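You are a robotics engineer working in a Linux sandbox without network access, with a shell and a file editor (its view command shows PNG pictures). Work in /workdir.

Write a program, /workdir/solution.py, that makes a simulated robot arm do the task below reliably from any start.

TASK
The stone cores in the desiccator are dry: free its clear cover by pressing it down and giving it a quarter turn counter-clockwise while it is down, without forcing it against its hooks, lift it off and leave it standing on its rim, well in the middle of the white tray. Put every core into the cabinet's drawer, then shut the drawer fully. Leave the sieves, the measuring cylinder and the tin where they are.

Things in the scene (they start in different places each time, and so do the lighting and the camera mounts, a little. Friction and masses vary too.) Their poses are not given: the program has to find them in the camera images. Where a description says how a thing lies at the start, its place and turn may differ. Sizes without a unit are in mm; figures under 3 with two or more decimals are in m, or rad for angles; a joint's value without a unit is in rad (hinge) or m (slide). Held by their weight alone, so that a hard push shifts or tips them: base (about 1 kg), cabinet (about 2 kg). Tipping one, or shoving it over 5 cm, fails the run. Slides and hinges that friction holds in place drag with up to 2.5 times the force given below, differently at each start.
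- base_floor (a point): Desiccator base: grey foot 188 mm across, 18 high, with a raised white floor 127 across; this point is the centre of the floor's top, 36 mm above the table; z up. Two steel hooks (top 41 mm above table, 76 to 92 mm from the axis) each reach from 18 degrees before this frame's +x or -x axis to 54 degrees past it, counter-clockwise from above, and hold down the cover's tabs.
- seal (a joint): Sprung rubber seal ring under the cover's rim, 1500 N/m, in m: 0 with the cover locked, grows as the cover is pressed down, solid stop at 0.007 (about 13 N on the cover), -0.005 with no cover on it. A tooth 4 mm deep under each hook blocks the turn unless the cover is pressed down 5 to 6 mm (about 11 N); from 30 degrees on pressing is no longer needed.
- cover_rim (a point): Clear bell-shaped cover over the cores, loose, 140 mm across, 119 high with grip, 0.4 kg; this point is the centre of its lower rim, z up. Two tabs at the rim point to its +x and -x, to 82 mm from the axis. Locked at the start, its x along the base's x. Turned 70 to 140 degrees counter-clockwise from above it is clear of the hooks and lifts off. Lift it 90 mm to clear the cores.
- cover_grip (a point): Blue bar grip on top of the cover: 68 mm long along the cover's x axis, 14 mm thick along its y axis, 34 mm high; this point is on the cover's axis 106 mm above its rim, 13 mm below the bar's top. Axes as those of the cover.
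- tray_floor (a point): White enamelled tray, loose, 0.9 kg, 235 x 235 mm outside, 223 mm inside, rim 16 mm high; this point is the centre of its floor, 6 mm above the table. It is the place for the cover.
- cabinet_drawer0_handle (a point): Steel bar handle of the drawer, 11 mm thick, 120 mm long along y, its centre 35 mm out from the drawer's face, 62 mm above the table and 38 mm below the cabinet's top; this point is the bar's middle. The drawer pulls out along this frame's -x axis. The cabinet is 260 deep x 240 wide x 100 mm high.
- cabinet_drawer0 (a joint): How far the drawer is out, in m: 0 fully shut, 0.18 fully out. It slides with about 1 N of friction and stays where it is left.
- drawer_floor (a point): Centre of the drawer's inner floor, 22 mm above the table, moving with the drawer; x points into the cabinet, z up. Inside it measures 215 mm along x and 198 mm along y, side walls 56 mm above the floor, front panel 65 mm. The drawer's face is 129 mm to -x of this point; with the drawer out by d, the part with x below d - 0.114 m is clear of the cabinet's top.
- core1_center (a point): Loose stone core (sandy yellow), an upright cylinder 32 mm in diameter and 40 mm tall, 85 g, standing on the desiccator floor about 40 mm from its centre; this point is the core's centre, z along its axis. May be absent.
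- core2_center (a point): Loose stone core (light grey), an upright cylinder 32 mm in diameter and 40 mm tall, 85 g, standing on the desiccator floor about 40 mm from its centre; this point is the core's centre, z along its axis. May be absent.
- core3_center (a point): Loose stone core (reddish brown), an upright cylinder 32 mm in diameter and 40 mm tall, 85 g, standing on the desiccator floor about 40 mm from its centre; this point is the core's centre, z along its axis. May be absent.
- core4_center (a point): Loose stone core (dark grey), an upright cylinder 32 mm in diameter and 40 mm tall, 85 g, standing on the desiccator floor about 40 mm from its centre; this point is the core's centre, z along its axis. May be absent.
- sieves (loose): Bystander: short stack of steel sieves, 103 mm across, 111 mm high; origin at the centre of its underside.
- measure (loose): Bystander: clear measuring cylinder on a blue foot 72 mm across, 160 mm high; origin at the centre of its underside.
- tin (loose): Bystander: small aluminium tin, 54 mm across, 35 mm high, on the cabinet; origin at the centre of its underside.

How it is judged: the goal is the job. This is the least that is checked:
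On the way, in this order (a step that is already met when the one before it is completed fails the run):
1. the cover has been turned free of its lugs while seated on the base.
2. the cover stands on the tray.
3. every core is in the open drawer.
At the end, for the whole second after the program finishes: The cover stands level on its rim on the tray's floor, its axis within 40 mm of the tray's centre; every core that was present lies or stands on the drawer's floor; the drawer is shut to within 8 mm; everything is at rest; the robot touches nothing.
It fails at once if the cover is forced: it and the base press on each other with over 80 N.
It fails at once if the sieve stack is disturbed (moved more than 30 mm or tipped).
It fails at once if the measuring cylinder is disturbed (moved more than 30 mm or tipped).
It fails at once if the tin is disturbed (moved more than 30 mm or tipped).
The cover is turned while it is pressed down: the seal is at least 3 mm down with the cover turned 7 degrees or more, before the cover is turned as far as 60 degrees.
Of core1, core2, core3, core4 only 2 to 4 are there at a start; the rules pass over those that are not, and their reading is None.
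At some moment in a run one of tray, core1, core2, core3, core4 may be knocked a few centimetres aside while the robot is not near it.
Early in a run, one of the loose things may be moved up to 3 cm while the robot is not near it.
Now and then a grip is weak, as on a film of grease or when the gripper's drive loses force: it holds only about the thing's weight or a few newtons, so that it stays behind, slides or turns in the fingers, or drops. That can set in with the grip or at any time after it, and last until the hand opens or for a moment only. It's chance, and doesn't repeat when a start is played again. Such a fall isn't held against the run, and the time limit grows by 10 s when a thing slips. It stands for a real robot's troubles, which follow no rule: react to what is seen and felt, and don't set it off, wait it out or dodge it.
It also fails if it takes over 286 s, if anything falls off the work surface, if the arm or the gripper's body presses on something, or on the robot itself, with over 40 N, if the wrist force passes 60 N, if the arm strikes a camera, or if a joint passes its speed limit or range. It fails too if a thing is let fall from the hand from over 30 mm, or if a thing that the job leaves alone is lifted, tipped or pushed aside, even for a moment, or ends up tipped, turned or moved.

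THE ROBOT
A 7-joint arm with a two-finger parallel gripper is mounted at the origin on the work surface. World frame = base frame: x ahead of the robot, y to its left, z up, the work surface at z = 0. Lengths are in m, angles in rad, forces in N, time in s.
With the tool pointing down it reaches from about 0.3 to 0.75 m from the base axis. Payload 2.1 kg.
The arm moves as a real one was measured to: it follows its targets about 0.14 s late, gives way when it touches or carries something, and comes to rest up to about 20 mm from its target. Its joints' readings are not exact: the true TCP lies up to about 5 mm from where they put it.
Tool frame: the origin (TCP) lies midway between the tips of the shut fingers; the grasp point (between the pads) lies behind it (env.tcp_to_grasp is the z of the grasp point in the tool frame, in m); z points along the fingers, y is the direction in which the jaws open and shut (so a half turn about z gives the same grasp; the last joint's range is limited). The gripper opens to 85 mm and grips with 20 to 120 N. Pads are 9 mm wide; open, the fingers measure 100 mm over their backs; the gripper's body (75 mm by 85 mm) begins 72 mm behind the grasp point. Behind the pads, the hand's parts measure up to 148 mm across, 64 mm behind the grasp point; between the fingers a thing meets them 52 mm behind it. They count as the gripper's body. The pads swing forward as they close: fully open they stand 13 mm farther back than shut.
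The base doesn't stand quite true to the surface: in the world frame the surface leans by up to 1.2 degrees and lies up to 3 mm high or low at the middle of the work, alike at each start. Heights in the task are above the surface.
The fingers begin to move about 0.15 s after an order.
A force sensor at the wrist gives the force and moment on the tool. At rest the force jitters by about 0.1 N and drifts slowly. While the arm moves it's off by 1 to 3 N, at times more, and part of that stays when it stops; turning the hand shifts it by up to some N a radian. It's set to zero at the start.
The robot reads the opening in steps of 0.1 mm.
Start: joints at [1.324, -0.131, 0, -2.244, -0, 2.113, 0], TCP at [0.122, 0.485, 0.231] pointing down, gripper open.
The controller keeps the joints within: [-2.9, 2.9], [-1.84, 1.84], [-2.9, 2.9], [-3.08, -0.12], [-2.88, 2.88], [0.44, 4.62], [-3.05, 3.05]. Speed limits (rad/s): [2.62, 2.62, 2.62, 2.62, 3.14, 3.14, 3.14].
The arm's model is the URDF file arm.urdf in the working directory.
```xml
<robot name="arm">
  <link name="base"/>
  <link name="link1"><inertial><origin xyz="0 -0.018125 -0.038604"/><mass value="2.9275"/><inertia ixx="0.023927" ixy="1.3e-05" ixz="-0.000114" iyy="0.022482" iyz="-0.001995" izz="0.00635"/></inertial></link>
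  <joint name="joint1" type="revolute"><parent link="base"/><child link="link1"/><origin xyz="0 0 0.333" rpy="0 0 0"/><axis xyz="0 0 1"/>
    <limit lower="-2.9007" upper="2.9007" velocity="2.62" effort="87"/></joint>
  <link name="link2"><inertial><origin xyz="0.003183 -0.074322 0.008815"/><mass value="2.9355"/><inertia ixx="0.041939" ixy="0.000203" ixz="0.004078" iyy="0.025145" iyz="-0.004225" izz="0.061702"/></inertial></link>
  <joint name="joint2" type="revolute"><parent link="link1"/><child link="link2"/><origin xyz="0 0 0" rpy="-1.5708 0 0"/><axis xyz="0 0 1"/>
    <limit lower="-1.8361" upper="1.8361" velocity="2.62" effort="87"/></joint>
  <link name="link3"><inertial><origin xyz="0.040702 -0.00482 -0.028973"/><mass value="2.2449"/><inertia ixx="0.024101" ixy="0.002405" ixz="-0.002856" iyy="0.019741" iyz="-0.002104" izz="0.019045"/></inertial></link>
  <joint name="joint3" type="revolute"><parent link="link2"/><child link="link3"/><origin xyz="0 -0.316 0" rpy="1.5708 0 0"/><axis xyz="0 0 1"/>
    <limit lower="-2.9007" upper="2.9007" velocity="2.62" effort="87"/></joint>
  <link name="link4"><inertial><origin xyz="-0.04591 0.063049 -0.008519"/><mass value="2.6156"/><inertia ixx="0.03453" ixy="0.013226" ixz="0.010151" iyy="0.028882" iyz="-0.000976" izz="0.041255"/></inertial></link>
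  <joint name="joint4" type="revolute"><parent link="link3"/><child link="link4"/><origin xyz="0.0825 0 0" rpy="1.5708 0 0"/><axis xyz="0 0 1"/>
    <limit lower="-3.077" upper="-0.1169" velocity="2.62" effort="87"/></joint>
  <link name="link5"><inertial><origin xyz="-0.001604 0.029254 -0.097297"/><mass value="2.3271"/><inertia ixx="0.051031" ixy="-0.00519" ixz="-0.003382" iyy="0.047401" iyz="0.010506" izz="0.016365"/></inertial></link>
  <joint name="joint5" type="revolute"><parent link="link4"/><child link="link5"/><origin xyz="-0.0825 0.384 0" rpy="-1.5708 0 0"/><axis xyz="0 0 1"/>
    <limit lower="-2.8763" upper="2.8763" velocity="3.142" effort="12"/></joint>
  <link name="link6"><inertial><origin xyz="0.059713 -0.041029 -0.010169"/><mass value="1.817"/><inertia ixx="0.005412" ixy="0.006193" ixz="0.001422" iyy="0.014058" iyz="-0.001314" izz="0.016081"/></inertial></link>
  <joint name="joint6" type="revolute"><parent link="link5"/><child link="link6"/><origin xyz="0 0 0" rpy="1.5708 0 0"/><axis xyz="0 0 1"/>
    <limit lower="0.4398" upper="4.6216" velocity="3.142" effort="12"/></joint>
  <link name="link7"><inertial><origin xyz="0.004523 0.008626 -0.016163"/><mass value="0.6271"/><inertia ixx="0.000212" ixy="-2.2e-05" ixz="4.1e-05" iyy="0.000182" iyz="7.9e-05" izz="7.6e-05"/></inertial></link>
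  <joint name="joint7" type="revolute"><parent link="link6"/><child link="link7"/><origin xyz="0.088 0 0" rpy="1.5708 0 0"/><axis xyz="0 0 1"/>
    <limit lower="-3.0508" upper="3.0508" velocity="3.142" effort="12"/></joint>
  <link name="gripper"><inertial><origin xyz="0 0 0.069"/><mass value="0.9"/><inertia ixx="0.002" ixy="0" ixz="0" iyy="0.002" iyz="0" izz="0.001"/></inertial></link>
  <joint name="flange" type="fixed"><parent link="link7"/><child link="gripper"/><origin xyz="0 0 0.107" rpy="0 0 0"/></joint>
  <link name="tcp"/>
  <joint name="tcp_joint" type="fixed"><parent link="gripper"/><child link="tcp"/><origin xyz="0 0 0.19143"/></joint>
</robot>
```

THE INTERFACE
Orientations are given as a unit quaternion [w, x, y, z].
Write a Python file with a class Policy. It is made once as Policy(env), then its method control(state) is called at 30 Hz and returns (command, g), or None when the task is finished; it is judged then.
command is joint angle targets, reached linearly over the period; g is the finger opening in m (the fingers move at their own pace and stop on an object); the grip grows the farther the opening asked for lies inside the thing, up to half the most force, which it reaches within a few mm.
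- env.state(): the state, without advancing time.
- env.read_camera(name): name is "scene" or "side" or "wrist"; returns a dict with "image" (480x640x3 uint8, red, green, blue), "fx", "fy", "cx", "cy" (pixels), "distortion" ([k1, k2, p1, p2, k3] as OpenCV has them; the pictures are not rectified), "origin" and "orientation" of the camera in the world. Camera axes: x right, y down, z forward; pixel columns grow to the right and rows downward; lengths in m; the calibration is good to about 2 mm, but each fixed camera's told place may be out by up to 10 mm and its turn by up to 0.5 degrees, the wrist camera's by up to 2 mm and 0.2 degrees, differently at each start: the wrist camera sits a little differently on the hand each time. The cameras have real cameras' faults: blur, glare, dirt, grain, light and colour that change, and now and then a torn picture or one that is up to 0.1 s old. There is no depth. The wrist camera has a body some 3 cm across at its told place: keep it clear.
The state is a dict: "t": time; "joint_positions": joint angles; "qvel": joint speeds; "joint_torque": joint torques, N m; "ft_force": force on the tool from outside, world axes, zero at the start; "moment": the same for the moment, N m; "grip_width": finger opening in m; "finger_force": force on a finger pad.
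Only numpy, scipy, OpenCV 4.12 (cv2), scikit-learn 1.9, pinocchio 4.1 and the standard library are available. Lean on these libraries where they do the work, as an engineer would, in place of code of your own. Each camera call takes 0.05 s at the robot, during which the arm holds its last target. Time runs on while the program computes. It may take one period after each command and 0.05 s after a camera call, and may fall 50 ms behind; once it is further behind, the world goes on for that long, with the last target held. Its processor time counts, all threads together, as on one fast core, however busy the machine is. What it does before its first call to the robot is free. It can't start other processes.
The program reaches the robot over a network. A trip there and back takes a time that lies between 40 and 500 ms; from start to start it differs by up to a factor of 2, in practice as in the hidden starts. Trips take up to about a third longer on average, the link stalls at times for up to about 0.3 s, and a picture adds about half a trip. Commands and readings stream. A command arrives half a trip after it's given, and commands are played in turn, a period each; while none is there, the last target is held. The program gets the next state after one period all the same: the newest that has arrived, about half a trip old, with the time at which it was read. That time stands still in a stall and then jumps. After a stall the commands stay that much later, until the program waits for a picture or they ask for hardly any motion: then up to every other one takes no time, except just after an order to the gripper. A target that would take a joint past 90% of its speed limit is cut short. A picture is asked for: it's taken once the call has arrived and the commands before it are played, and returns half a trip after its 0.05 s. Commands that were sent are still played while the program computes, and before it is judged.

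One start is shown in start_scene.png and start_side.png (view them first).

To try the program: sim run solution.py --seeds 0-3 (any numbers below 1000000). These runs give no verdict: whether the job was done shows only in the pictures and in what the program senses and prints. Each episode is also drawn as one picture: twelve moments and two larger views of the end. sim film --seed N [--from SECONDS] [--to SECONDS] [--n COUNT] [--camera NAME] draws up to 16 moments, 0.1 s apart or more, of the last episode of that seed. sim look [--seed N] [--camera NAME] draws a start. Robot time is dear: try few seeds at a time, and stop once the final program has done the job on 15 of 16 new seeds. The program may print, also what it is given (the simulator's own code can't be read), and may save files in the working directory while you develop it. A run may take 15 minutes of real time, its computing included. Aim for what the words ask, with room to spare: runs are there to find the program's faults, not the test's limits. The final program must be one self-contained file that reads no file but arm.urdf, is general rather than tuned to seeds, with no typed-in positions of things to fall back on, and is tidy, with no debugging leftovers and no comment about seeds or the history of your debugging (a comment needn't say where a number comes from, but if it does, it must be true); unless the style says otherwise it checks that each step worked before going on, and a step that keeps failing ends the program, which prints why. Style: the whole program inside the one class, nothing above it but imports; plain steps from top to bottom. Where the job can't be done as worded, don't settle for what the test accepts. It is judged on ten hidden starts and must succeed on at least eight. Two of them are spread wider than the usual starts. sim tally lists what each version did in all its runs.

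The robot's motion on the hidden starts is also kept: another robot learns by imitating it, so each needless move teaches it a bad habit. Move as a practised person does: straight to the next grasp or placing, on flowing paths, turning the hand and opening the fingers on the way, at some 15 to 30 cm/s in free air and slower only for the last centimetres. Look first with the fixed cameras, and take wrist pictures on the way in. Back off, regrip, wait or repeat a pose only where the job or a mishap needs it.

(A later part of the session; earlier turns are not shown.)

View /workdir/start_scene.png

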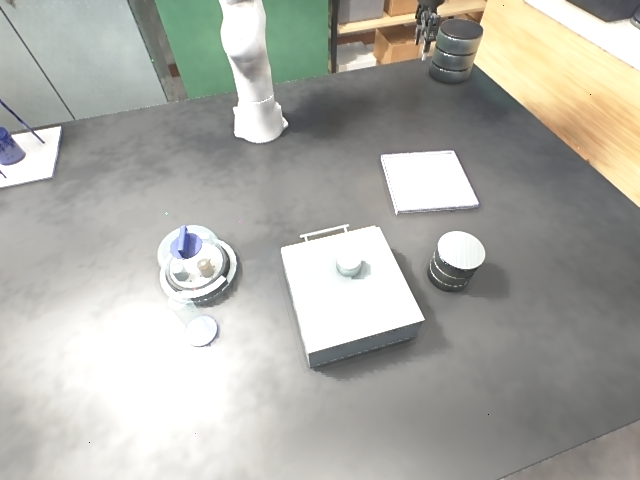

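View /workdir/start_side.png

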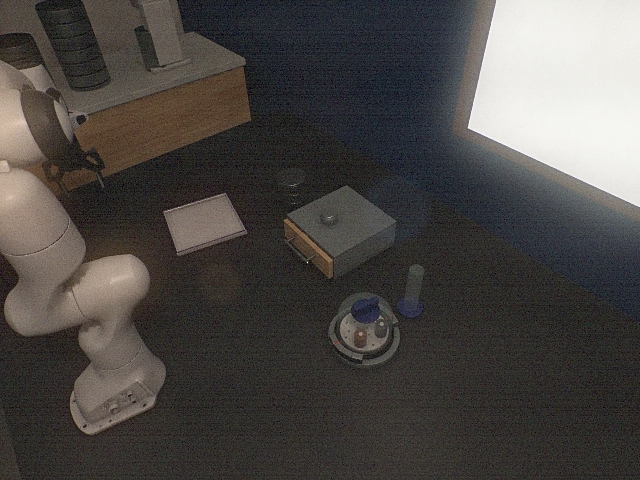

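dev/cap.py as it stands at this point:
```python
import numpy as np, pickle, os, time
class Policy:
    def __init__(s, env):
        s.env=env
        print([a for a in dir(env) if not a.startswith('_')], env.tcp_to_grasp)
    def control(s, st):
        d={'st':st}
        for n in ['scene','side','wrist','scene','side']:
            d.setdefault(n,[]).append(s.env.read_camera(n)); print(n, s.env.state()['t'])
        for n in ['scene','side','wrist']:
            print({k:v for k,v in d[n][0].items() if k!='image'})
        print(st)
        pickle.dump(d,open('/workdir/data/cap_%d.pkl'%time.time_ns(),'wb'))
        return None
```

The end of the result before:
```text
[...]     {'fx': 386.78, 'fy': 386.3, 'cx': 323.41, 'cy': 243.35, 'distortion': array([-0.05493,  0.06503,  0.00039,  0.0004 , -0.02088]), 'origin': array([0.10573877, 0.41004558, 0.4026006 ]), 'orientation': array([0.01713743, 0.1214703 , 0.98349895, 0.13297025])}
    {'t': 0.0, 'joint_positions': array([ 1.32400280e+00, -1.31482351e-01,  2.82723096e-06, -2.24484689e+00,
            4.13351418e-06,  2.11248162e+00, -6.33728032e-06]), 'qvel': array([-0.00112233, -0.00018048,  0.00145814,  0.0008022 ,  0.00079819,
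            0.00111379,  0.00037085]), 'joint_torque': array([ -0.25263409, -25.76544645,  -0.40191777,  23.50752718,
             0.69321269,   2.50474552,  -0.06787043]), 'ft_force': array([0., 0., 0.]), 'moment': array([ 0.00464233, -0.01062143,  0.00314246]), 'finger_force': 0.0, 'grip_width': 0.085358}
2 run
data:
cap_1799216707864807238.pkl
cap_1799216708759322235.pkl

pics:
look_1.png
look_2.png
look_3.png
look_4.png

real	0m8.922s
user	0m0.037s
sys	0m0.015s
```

```bash
cd /workdir; rm data/*; sed -i '/print/d' dev/cap.py; cat > dev/cap.py <<'E'
import numpy as np, pickle, os, time
class Policy:
    def __init__(s, env):
        s.env=env
    def control(s, st):
        d={'st':st}
        for n in ['scene','side','wrist','scene','side']:
            d.setdefault(n,[]).append(s.env.read_camera(n))
        pickle.dump(d,open(os.environ.get('X','/workdir/data/cap_%d.pkl'%time.time_ns()),'wb'))
        return None
E
for s in $(seq 0 23); do sim run dev/cap.py --seeds $s >/dev/null; mv data/cap_*.pkl data/s$s.pkl; done; ls data
cat > dev/mont.py <<'E'
import pickle,cv2,numpy as np
for cam in ['scene','side']:
  for k in range(2):
    ims=[]
    for s in range(12*k,12*k+12):
        d=pickle.load(open(f'data/s{s}.pkl','rb'))
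        im=d[cam][0]['image'][:,:,::-1].copy()
        cv2.putText(im,str(s),(10,470),0,1,(0,0,255),2)
        ims.append(im)
    cv2.imwrite(f'pics/m_{cam}{k}.png',np.vstack([np.hstack(ims[i*3:i*3+3]) for i in range(4)]))
E
python dev/mont.py
```

```text
s0.pkl
s1.pkl
s10.pkl
s11.pkl
s12.pkl
s13.pkl
s14.pkl
s15.pkl
s16.pkl
s17.pkl
s18.pkl
s19.pkl
s2.pkl
s20.pkl
s21.pkl
s22.pkl
s23.pkl
s3.pkl
s4.pkl
s5.pkl
s6.pkl
s7.pkl
s8.pkl
s9.pkl
```

View /workdir/pics/m_scene0.png

View /workdir/pics/m_side0.png

View /workdir/pics/m_scene1.png

View /workdir/pics/m_side1.png

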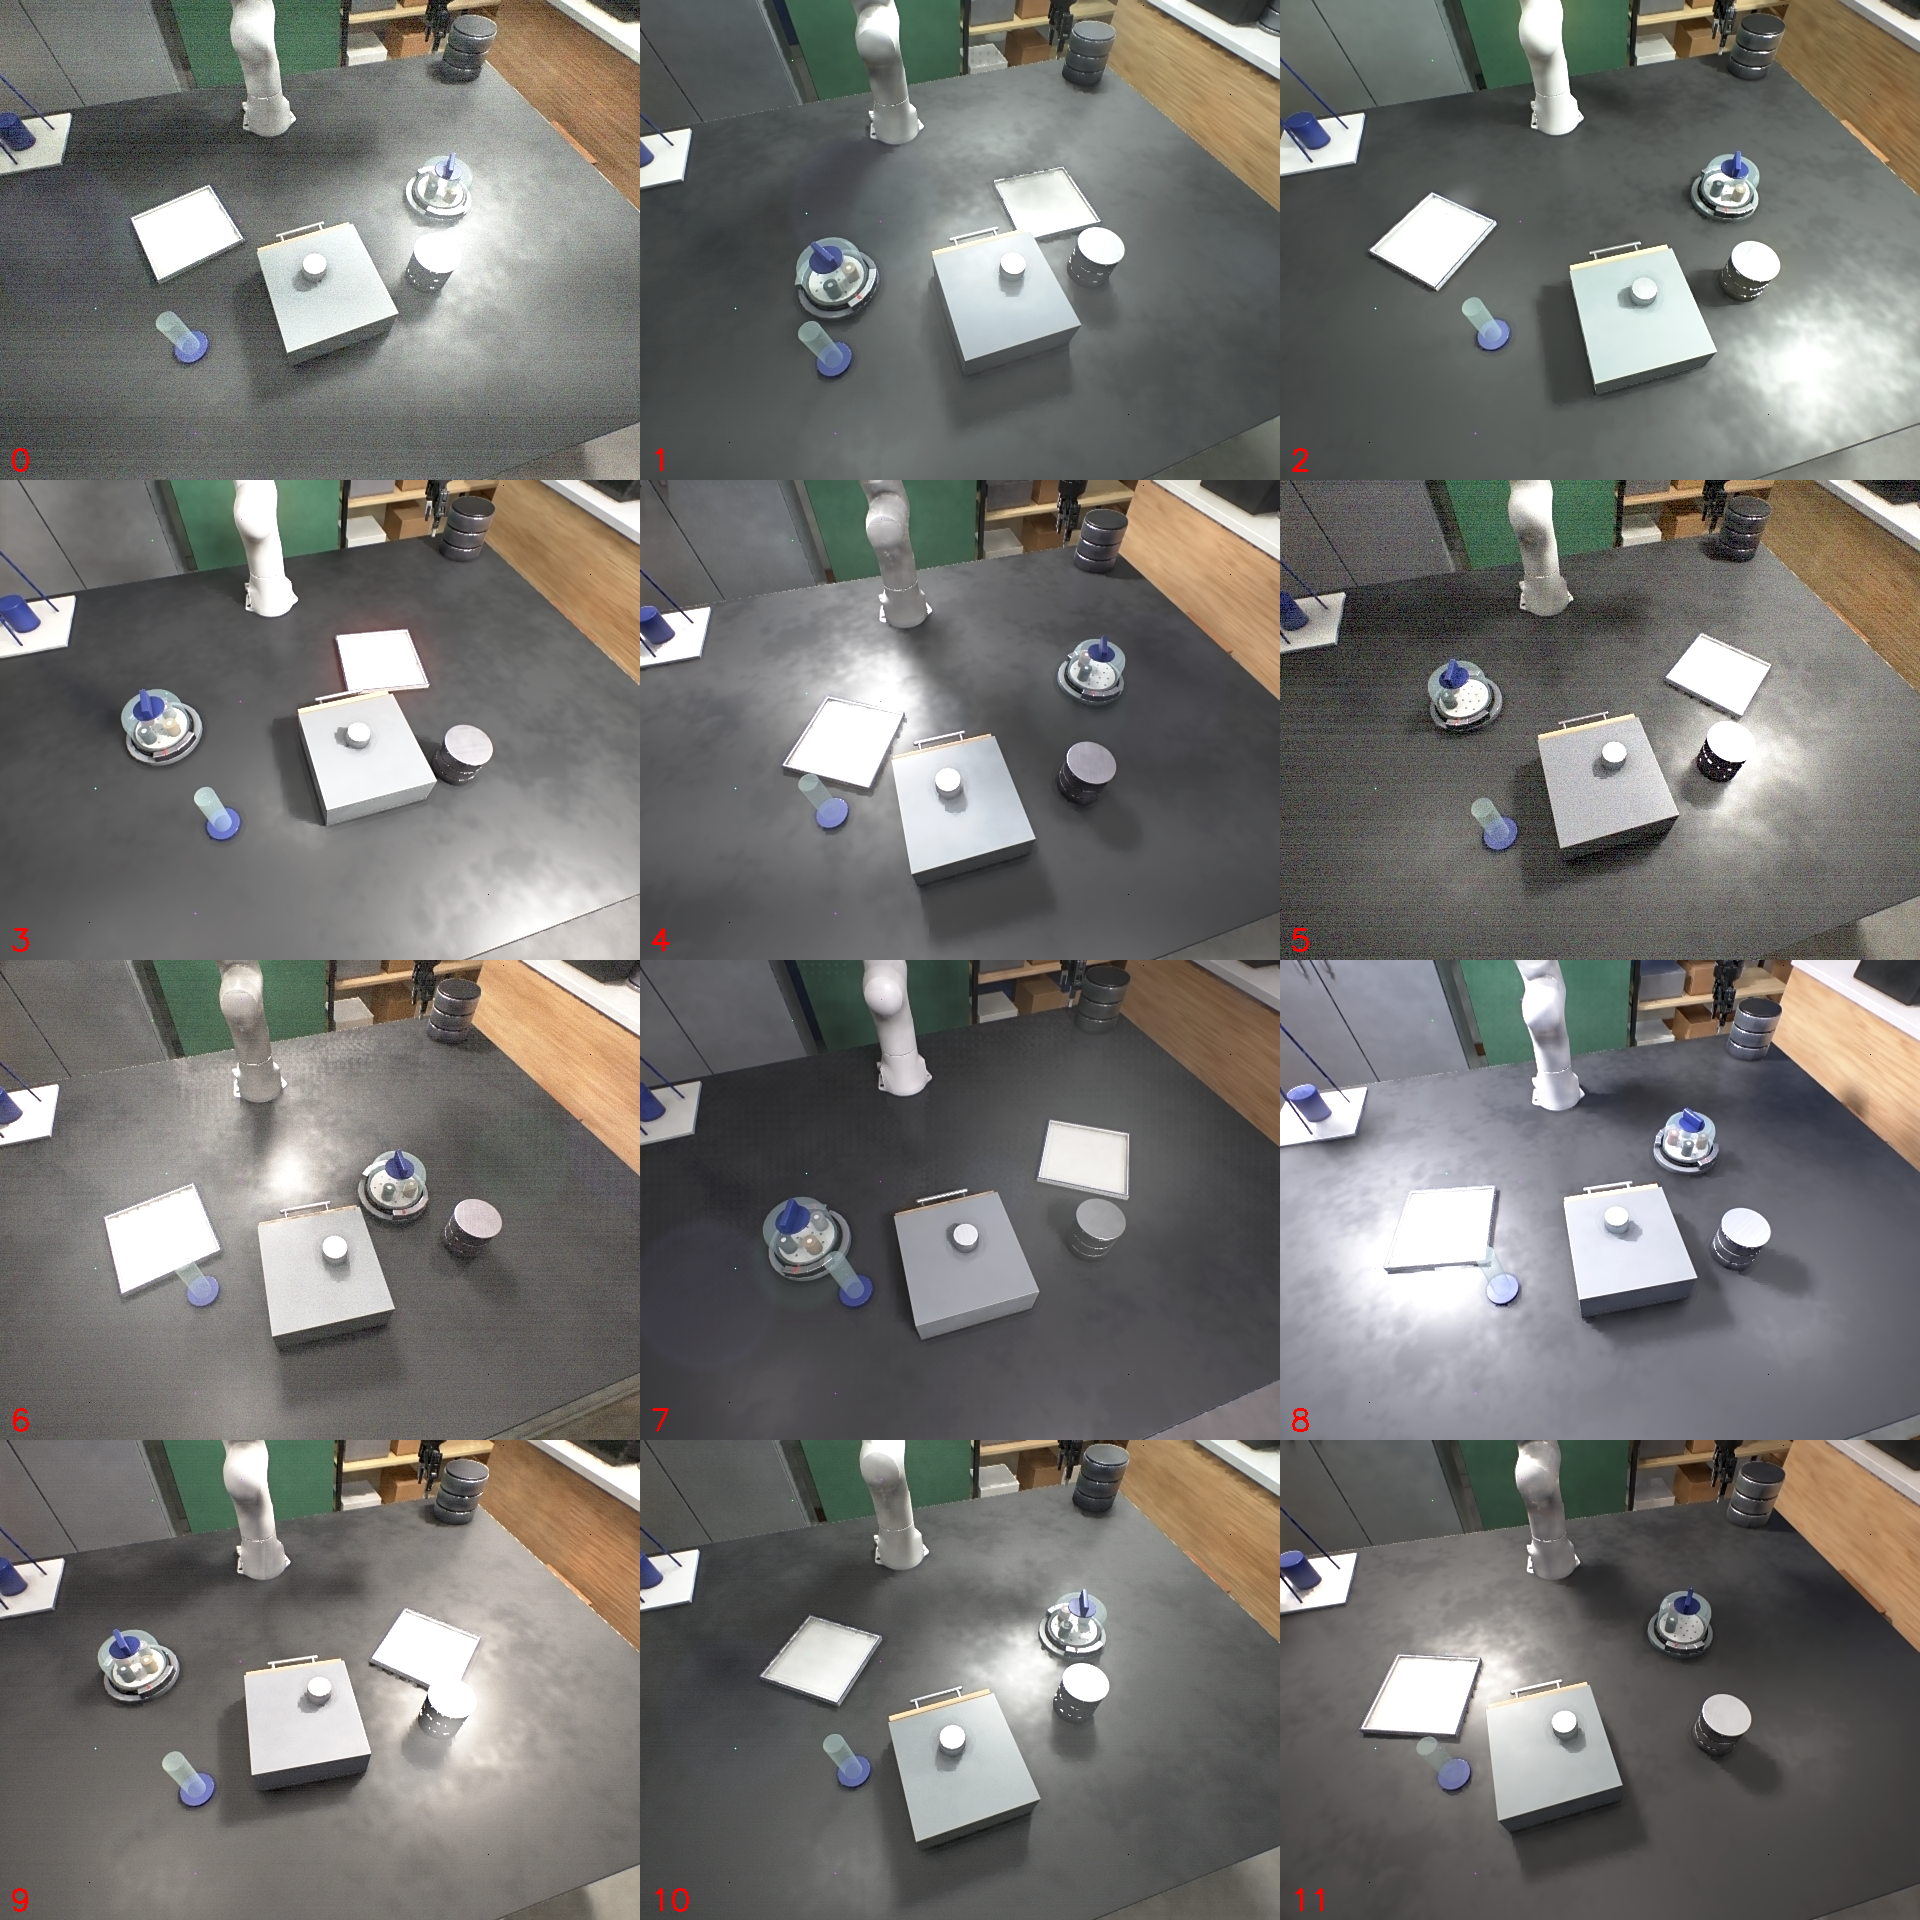

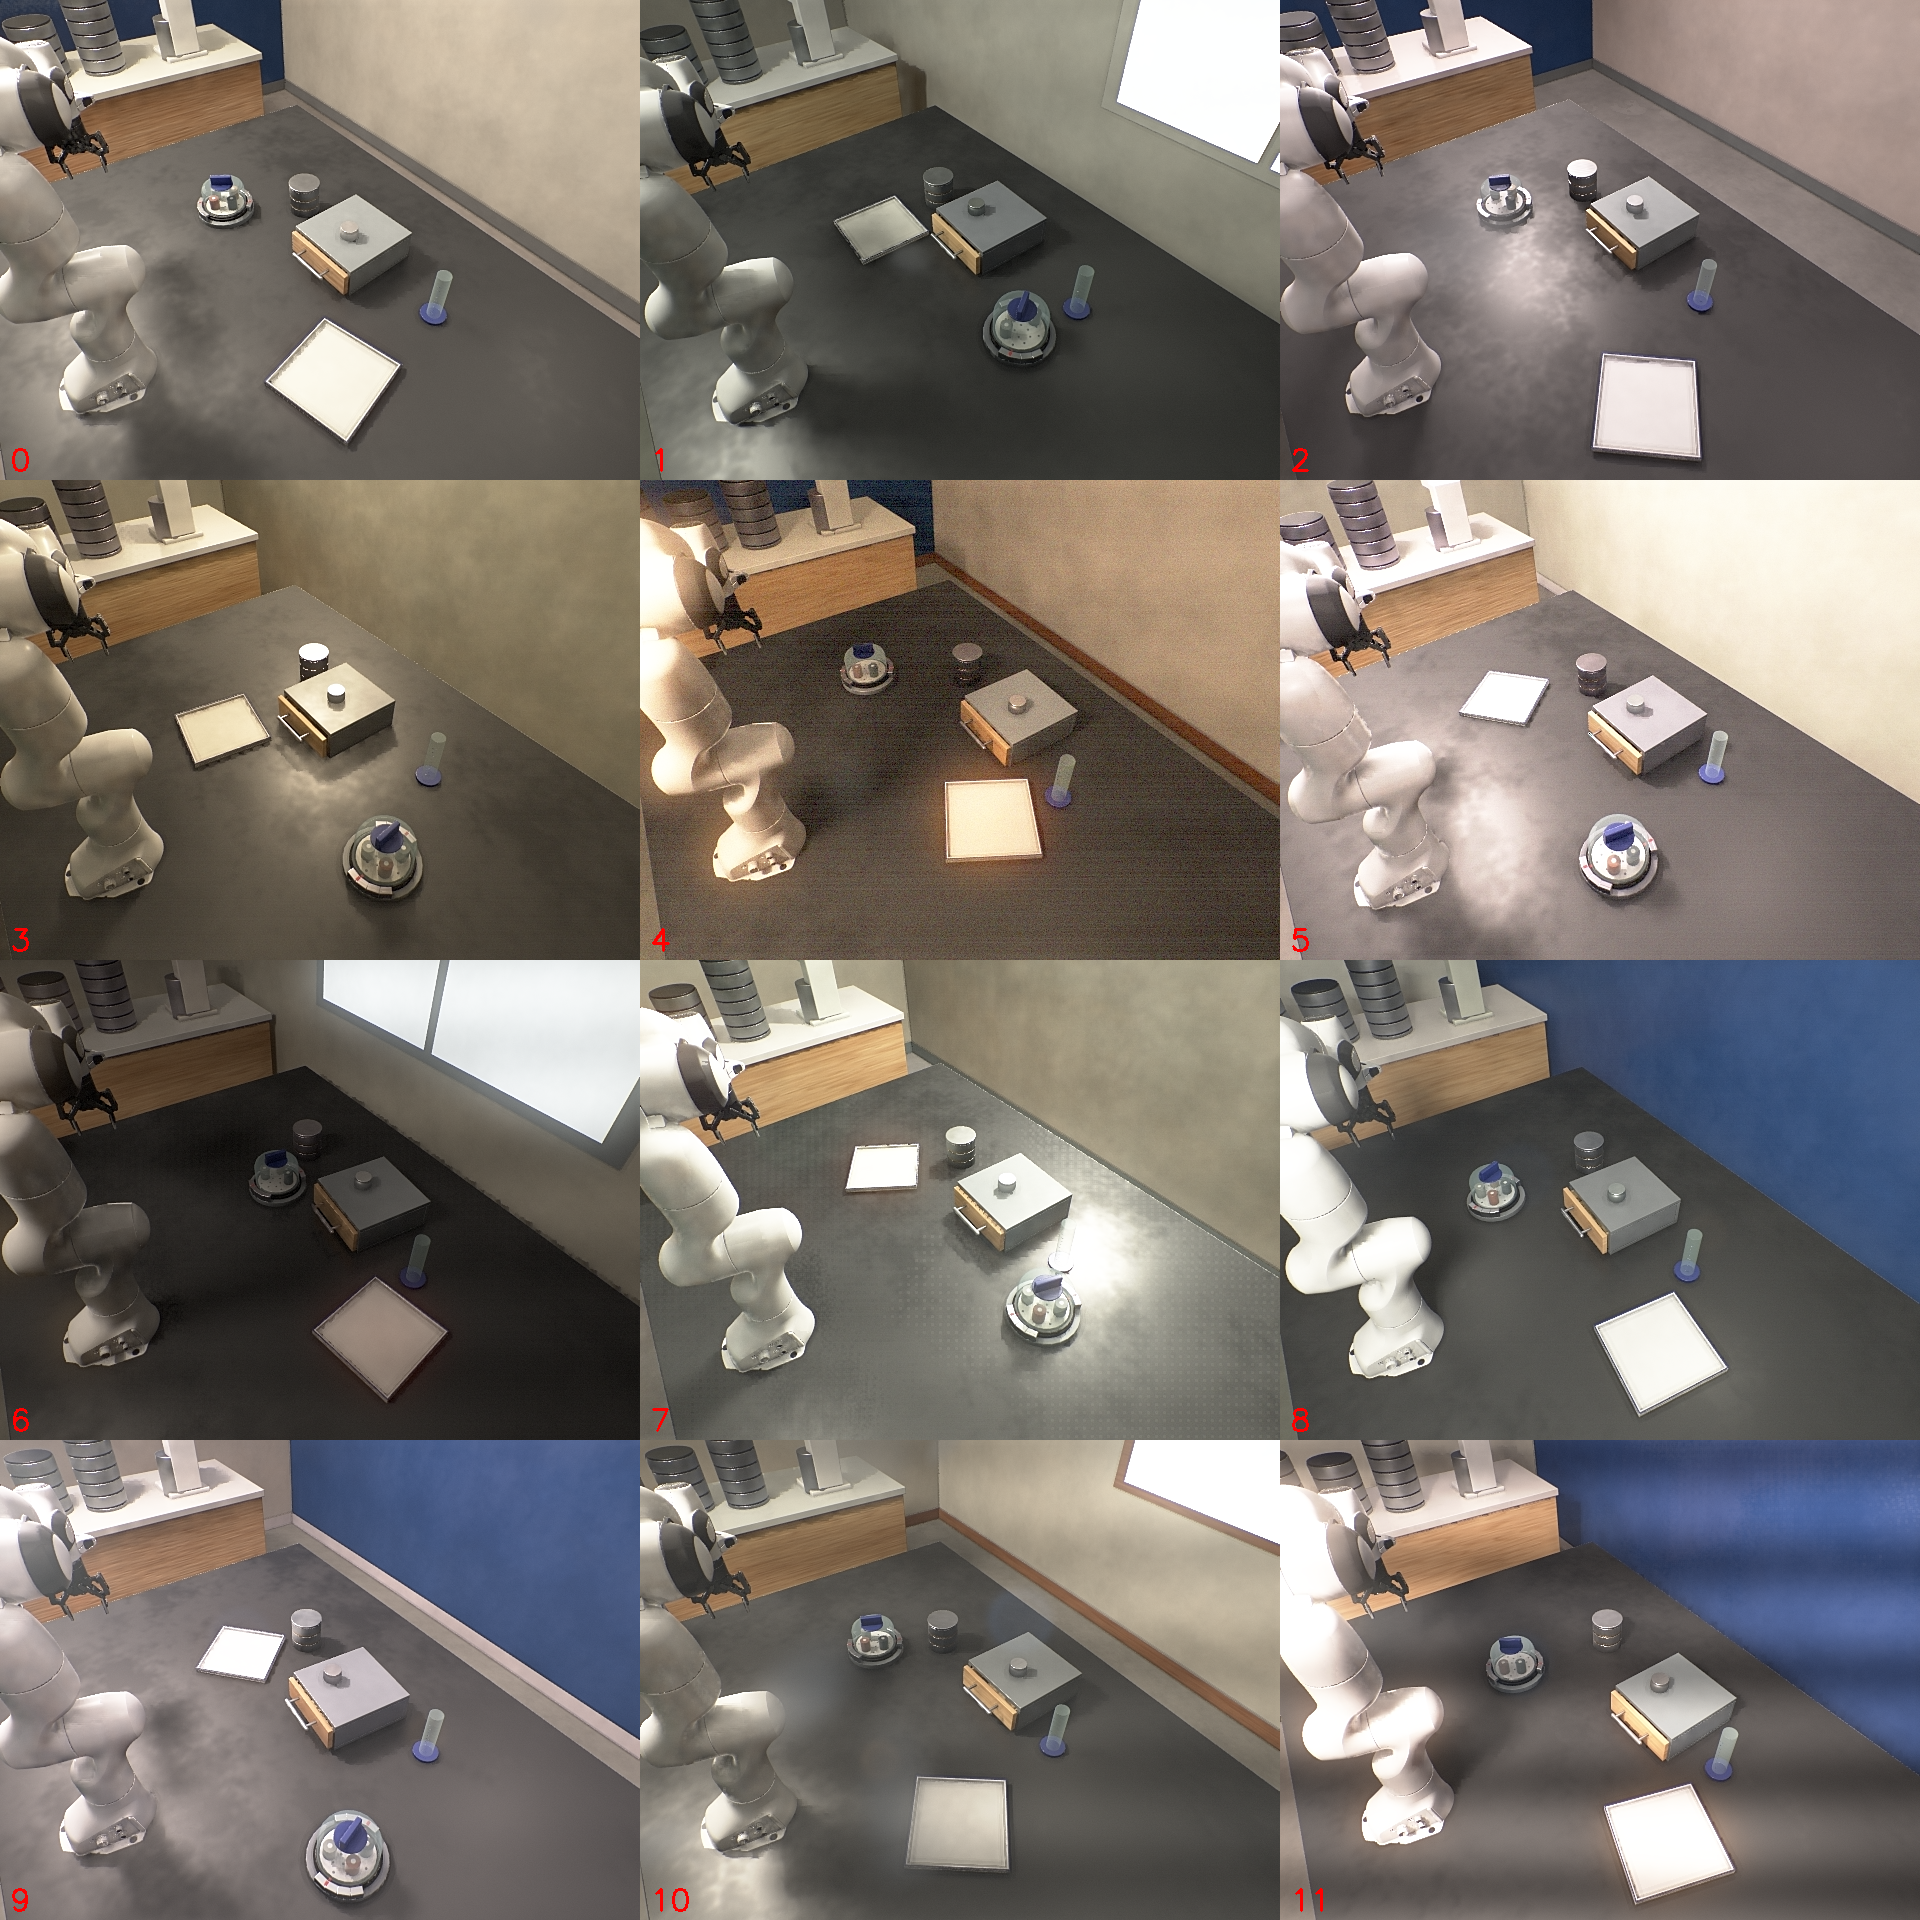

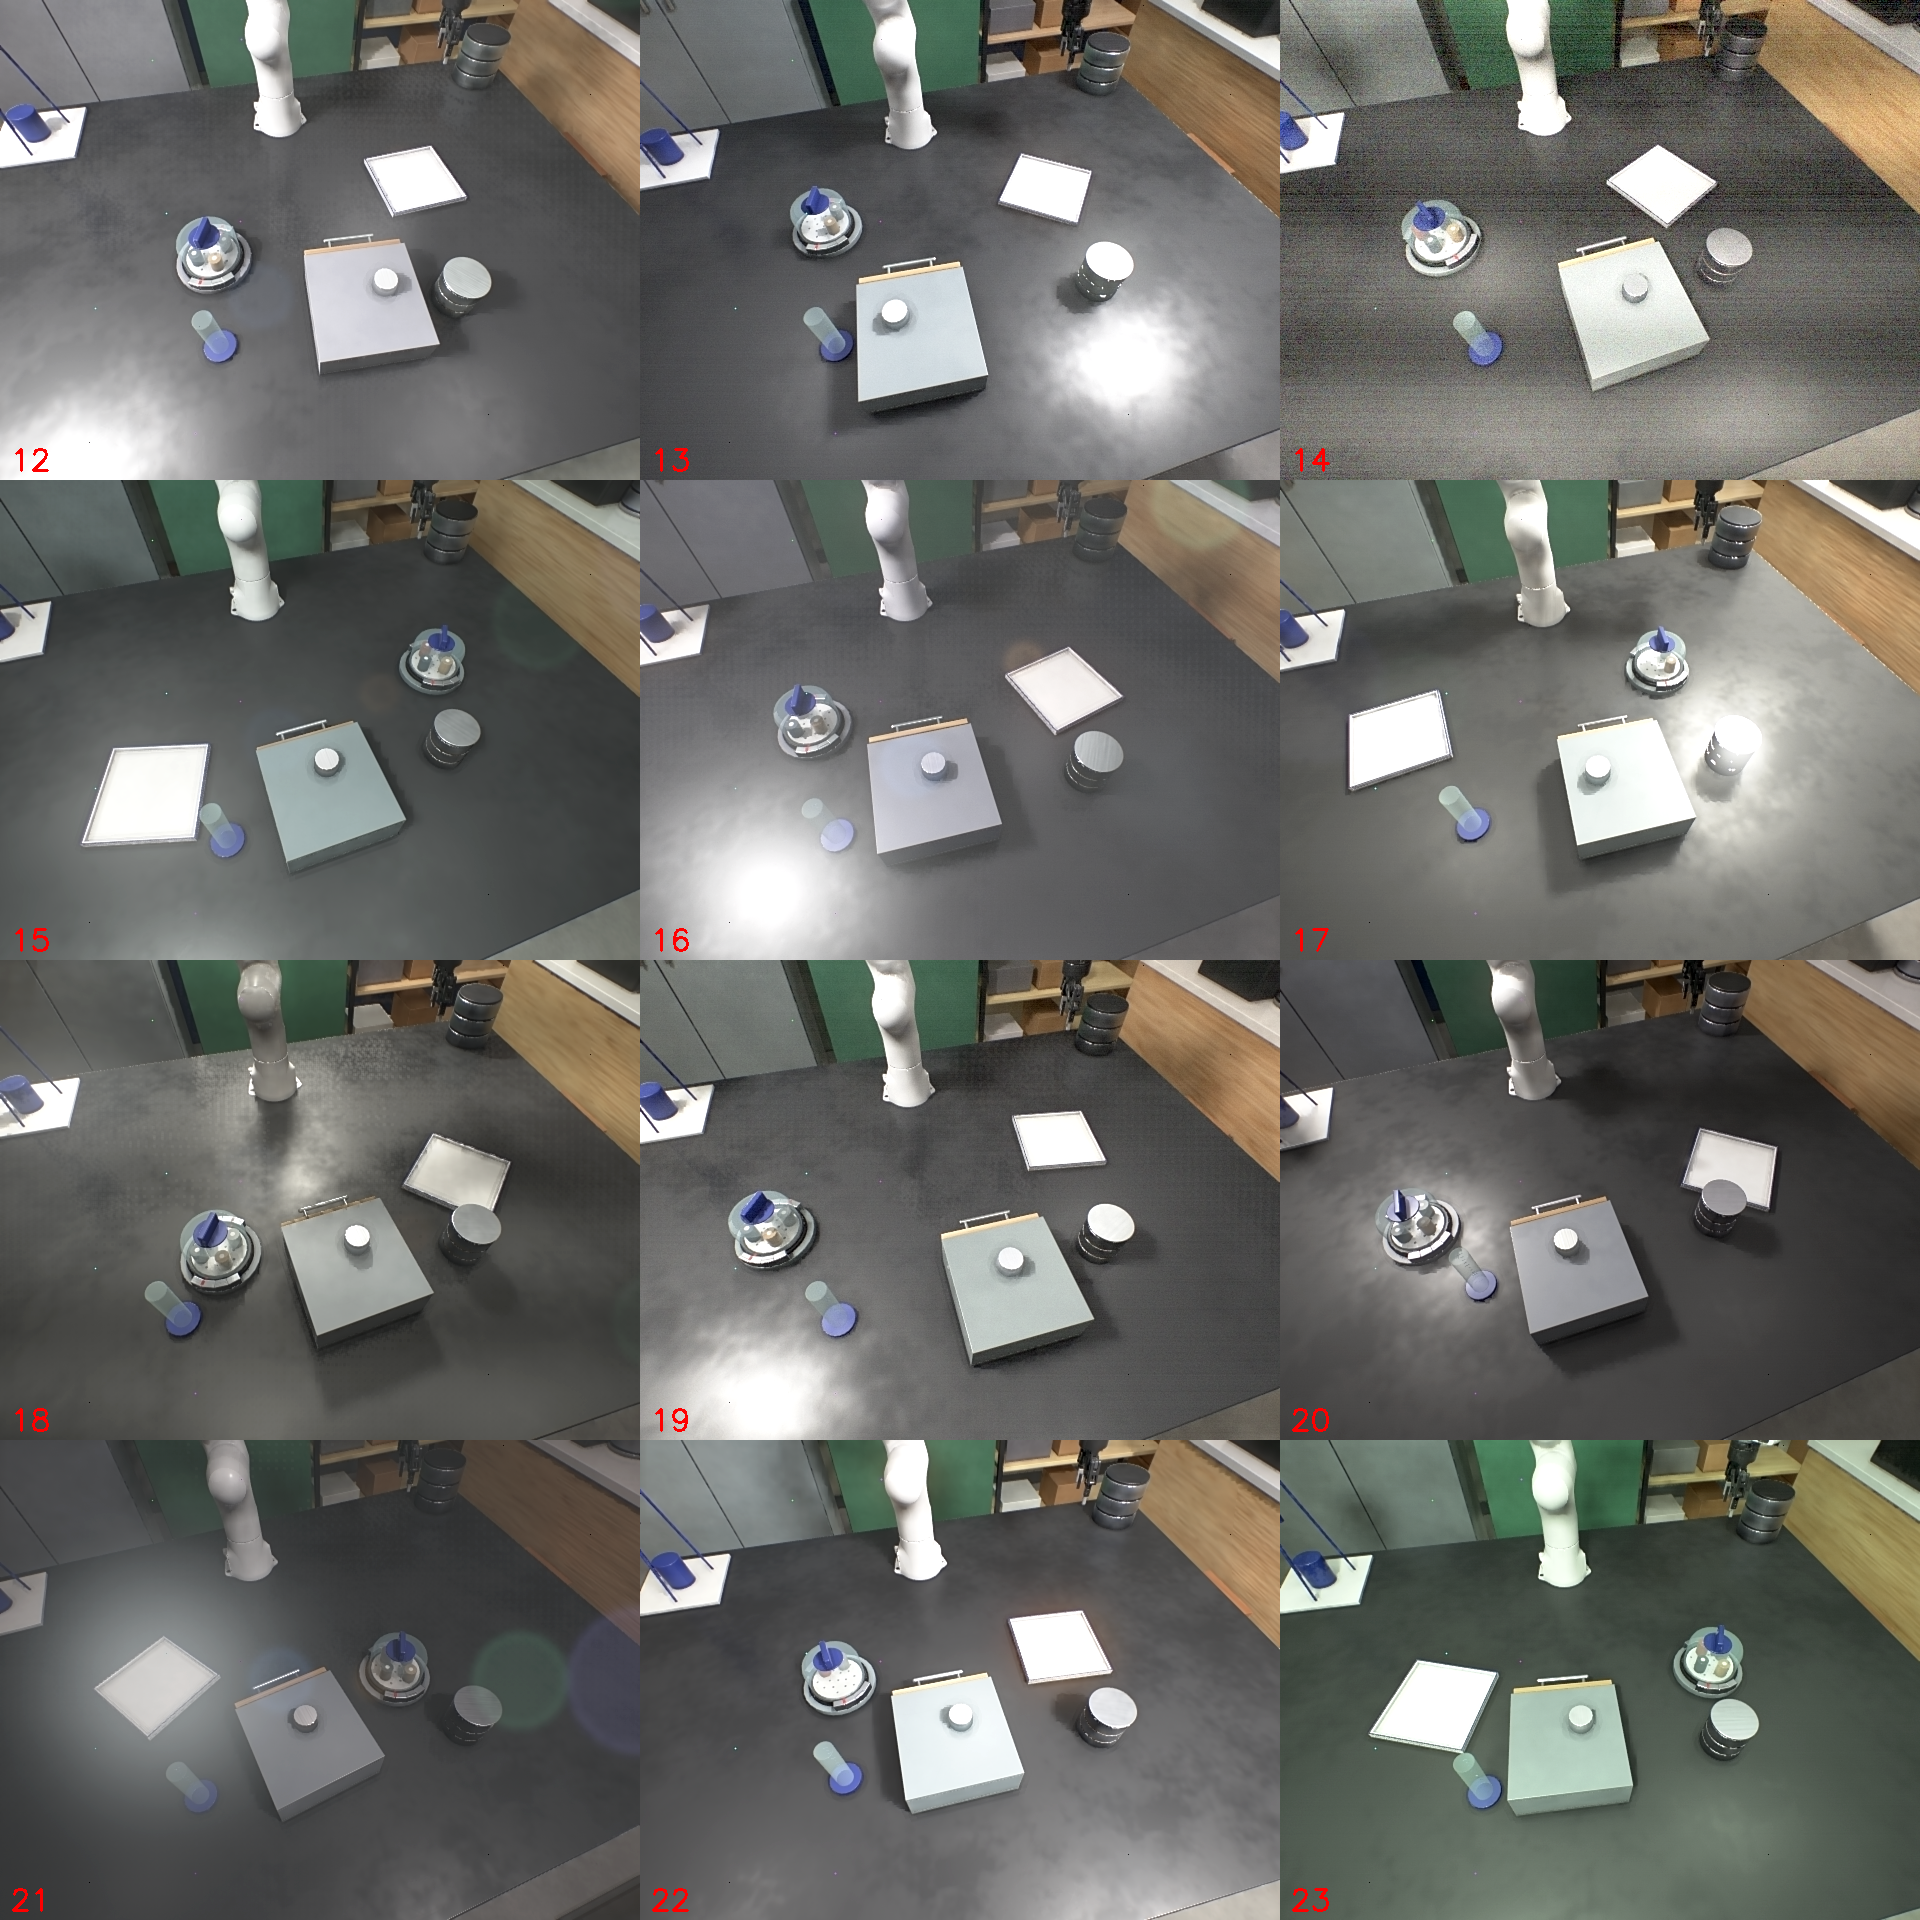

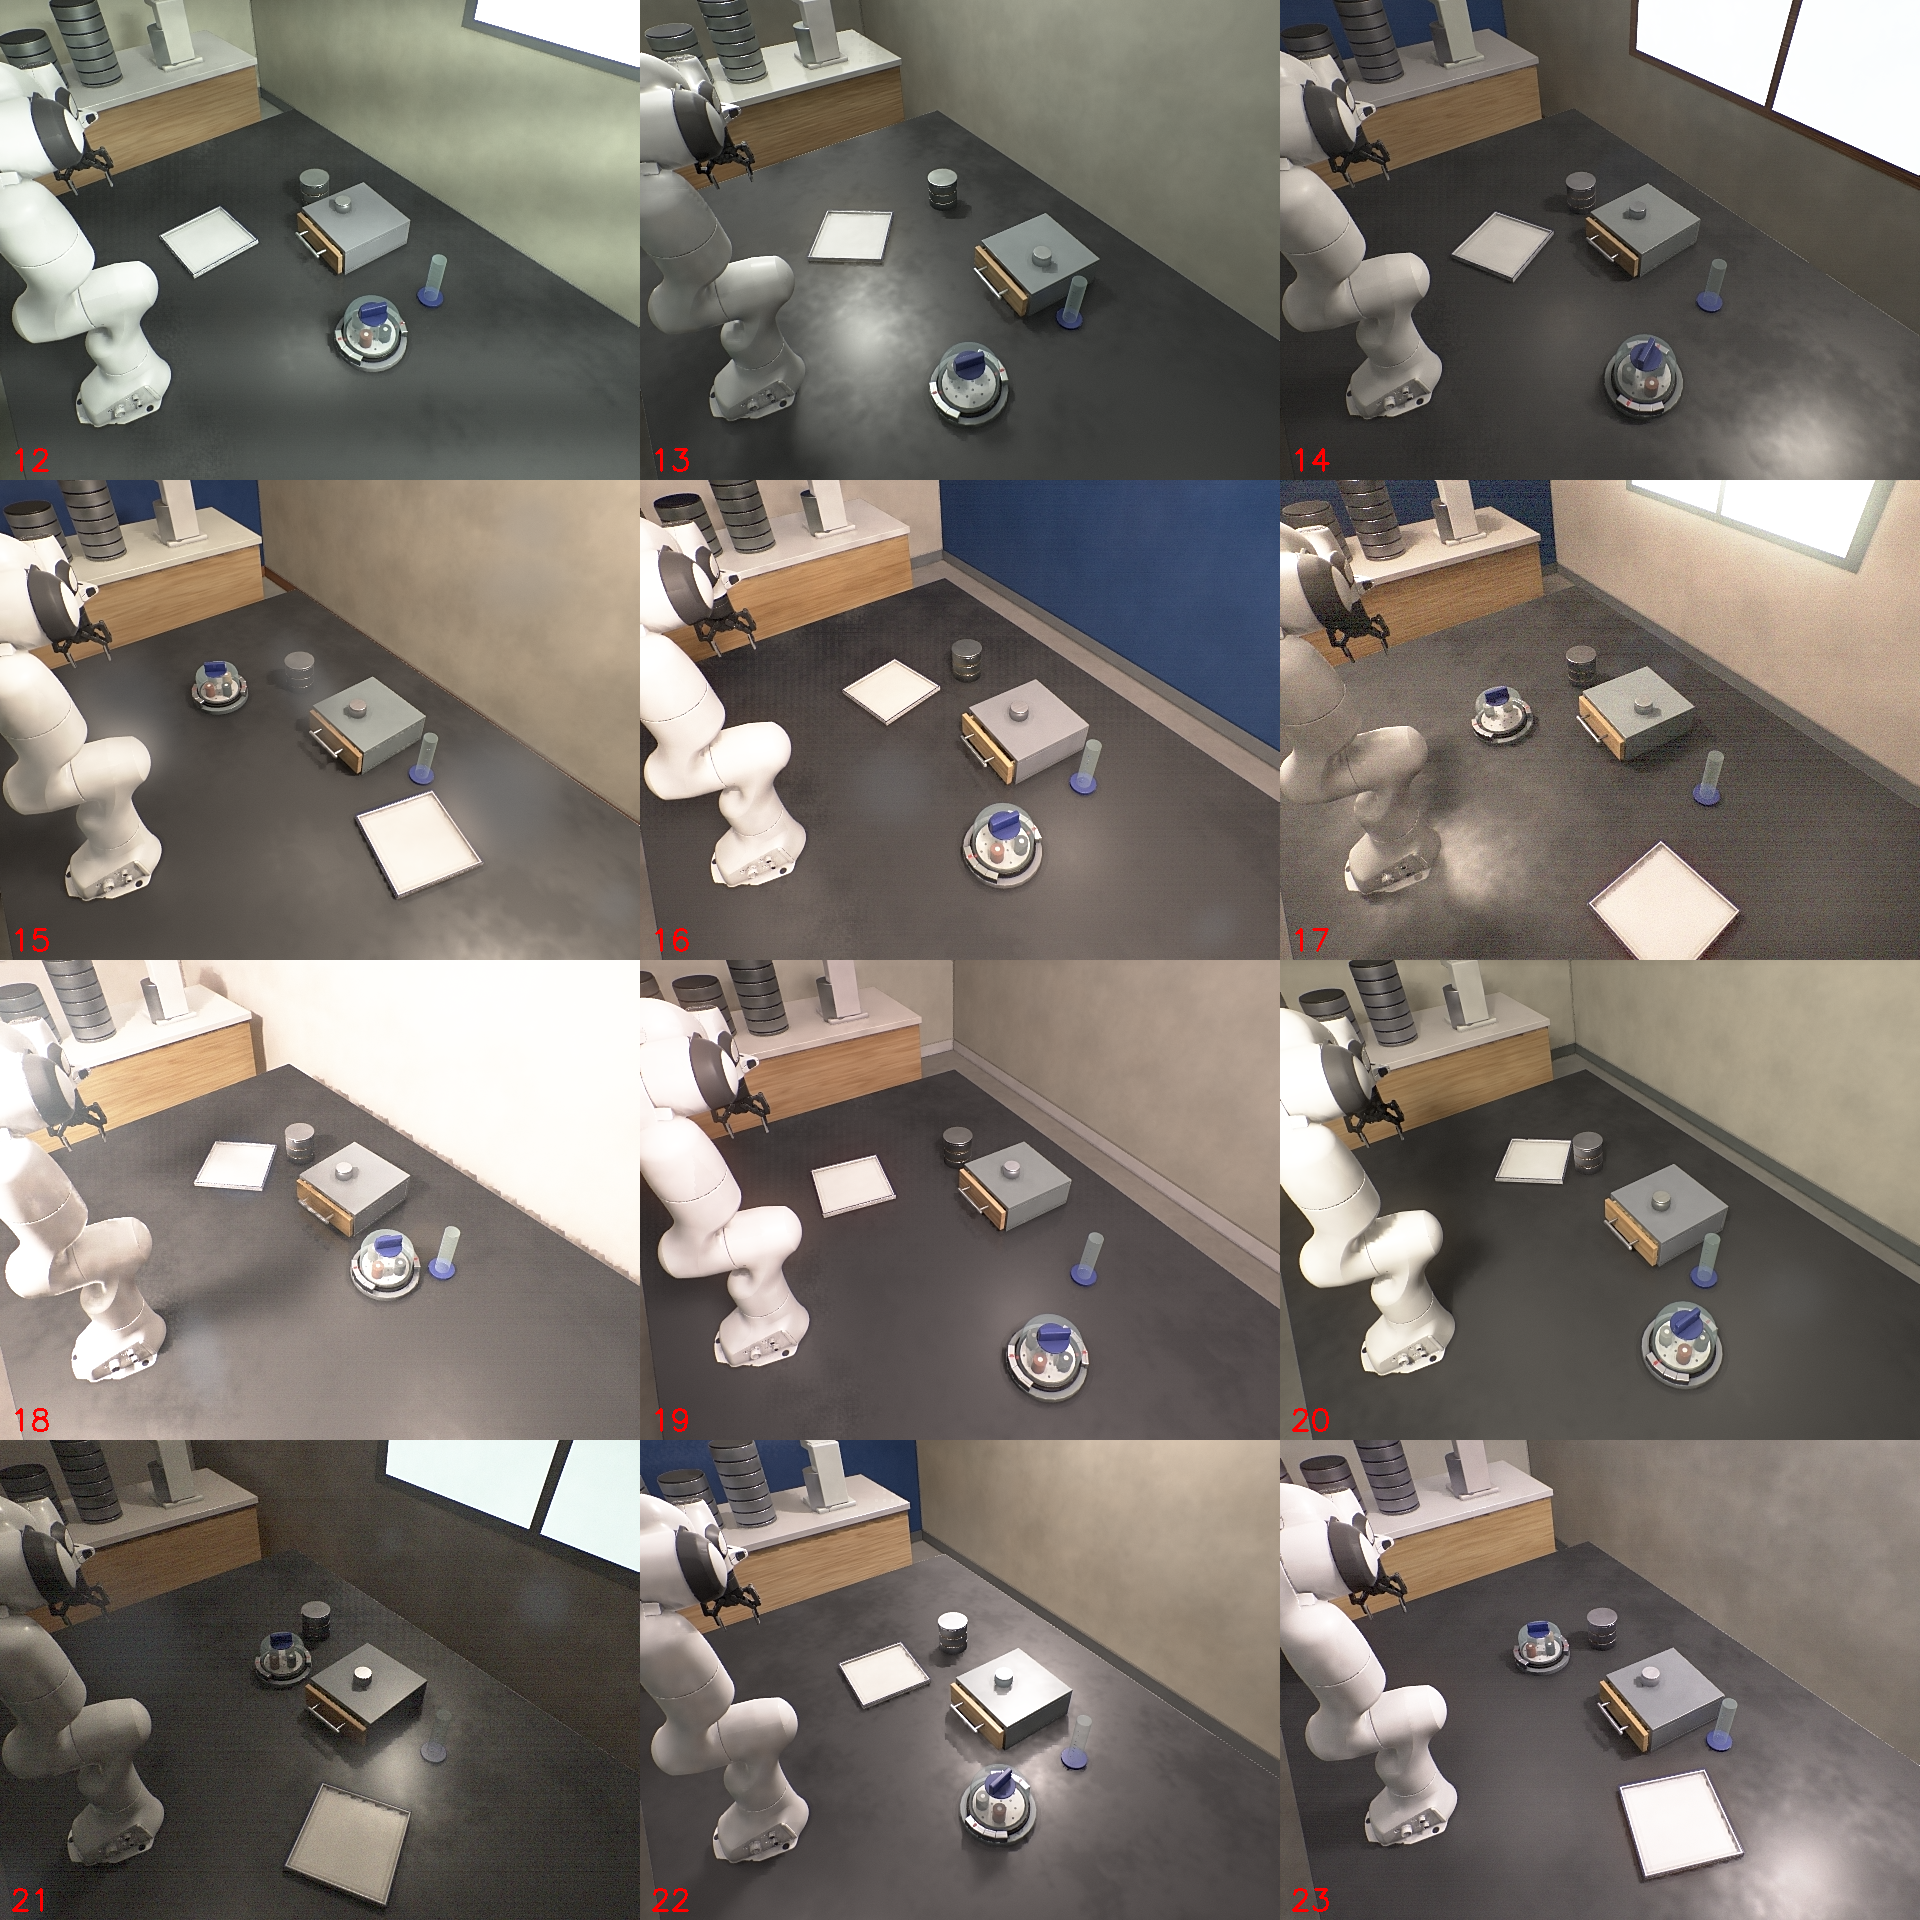

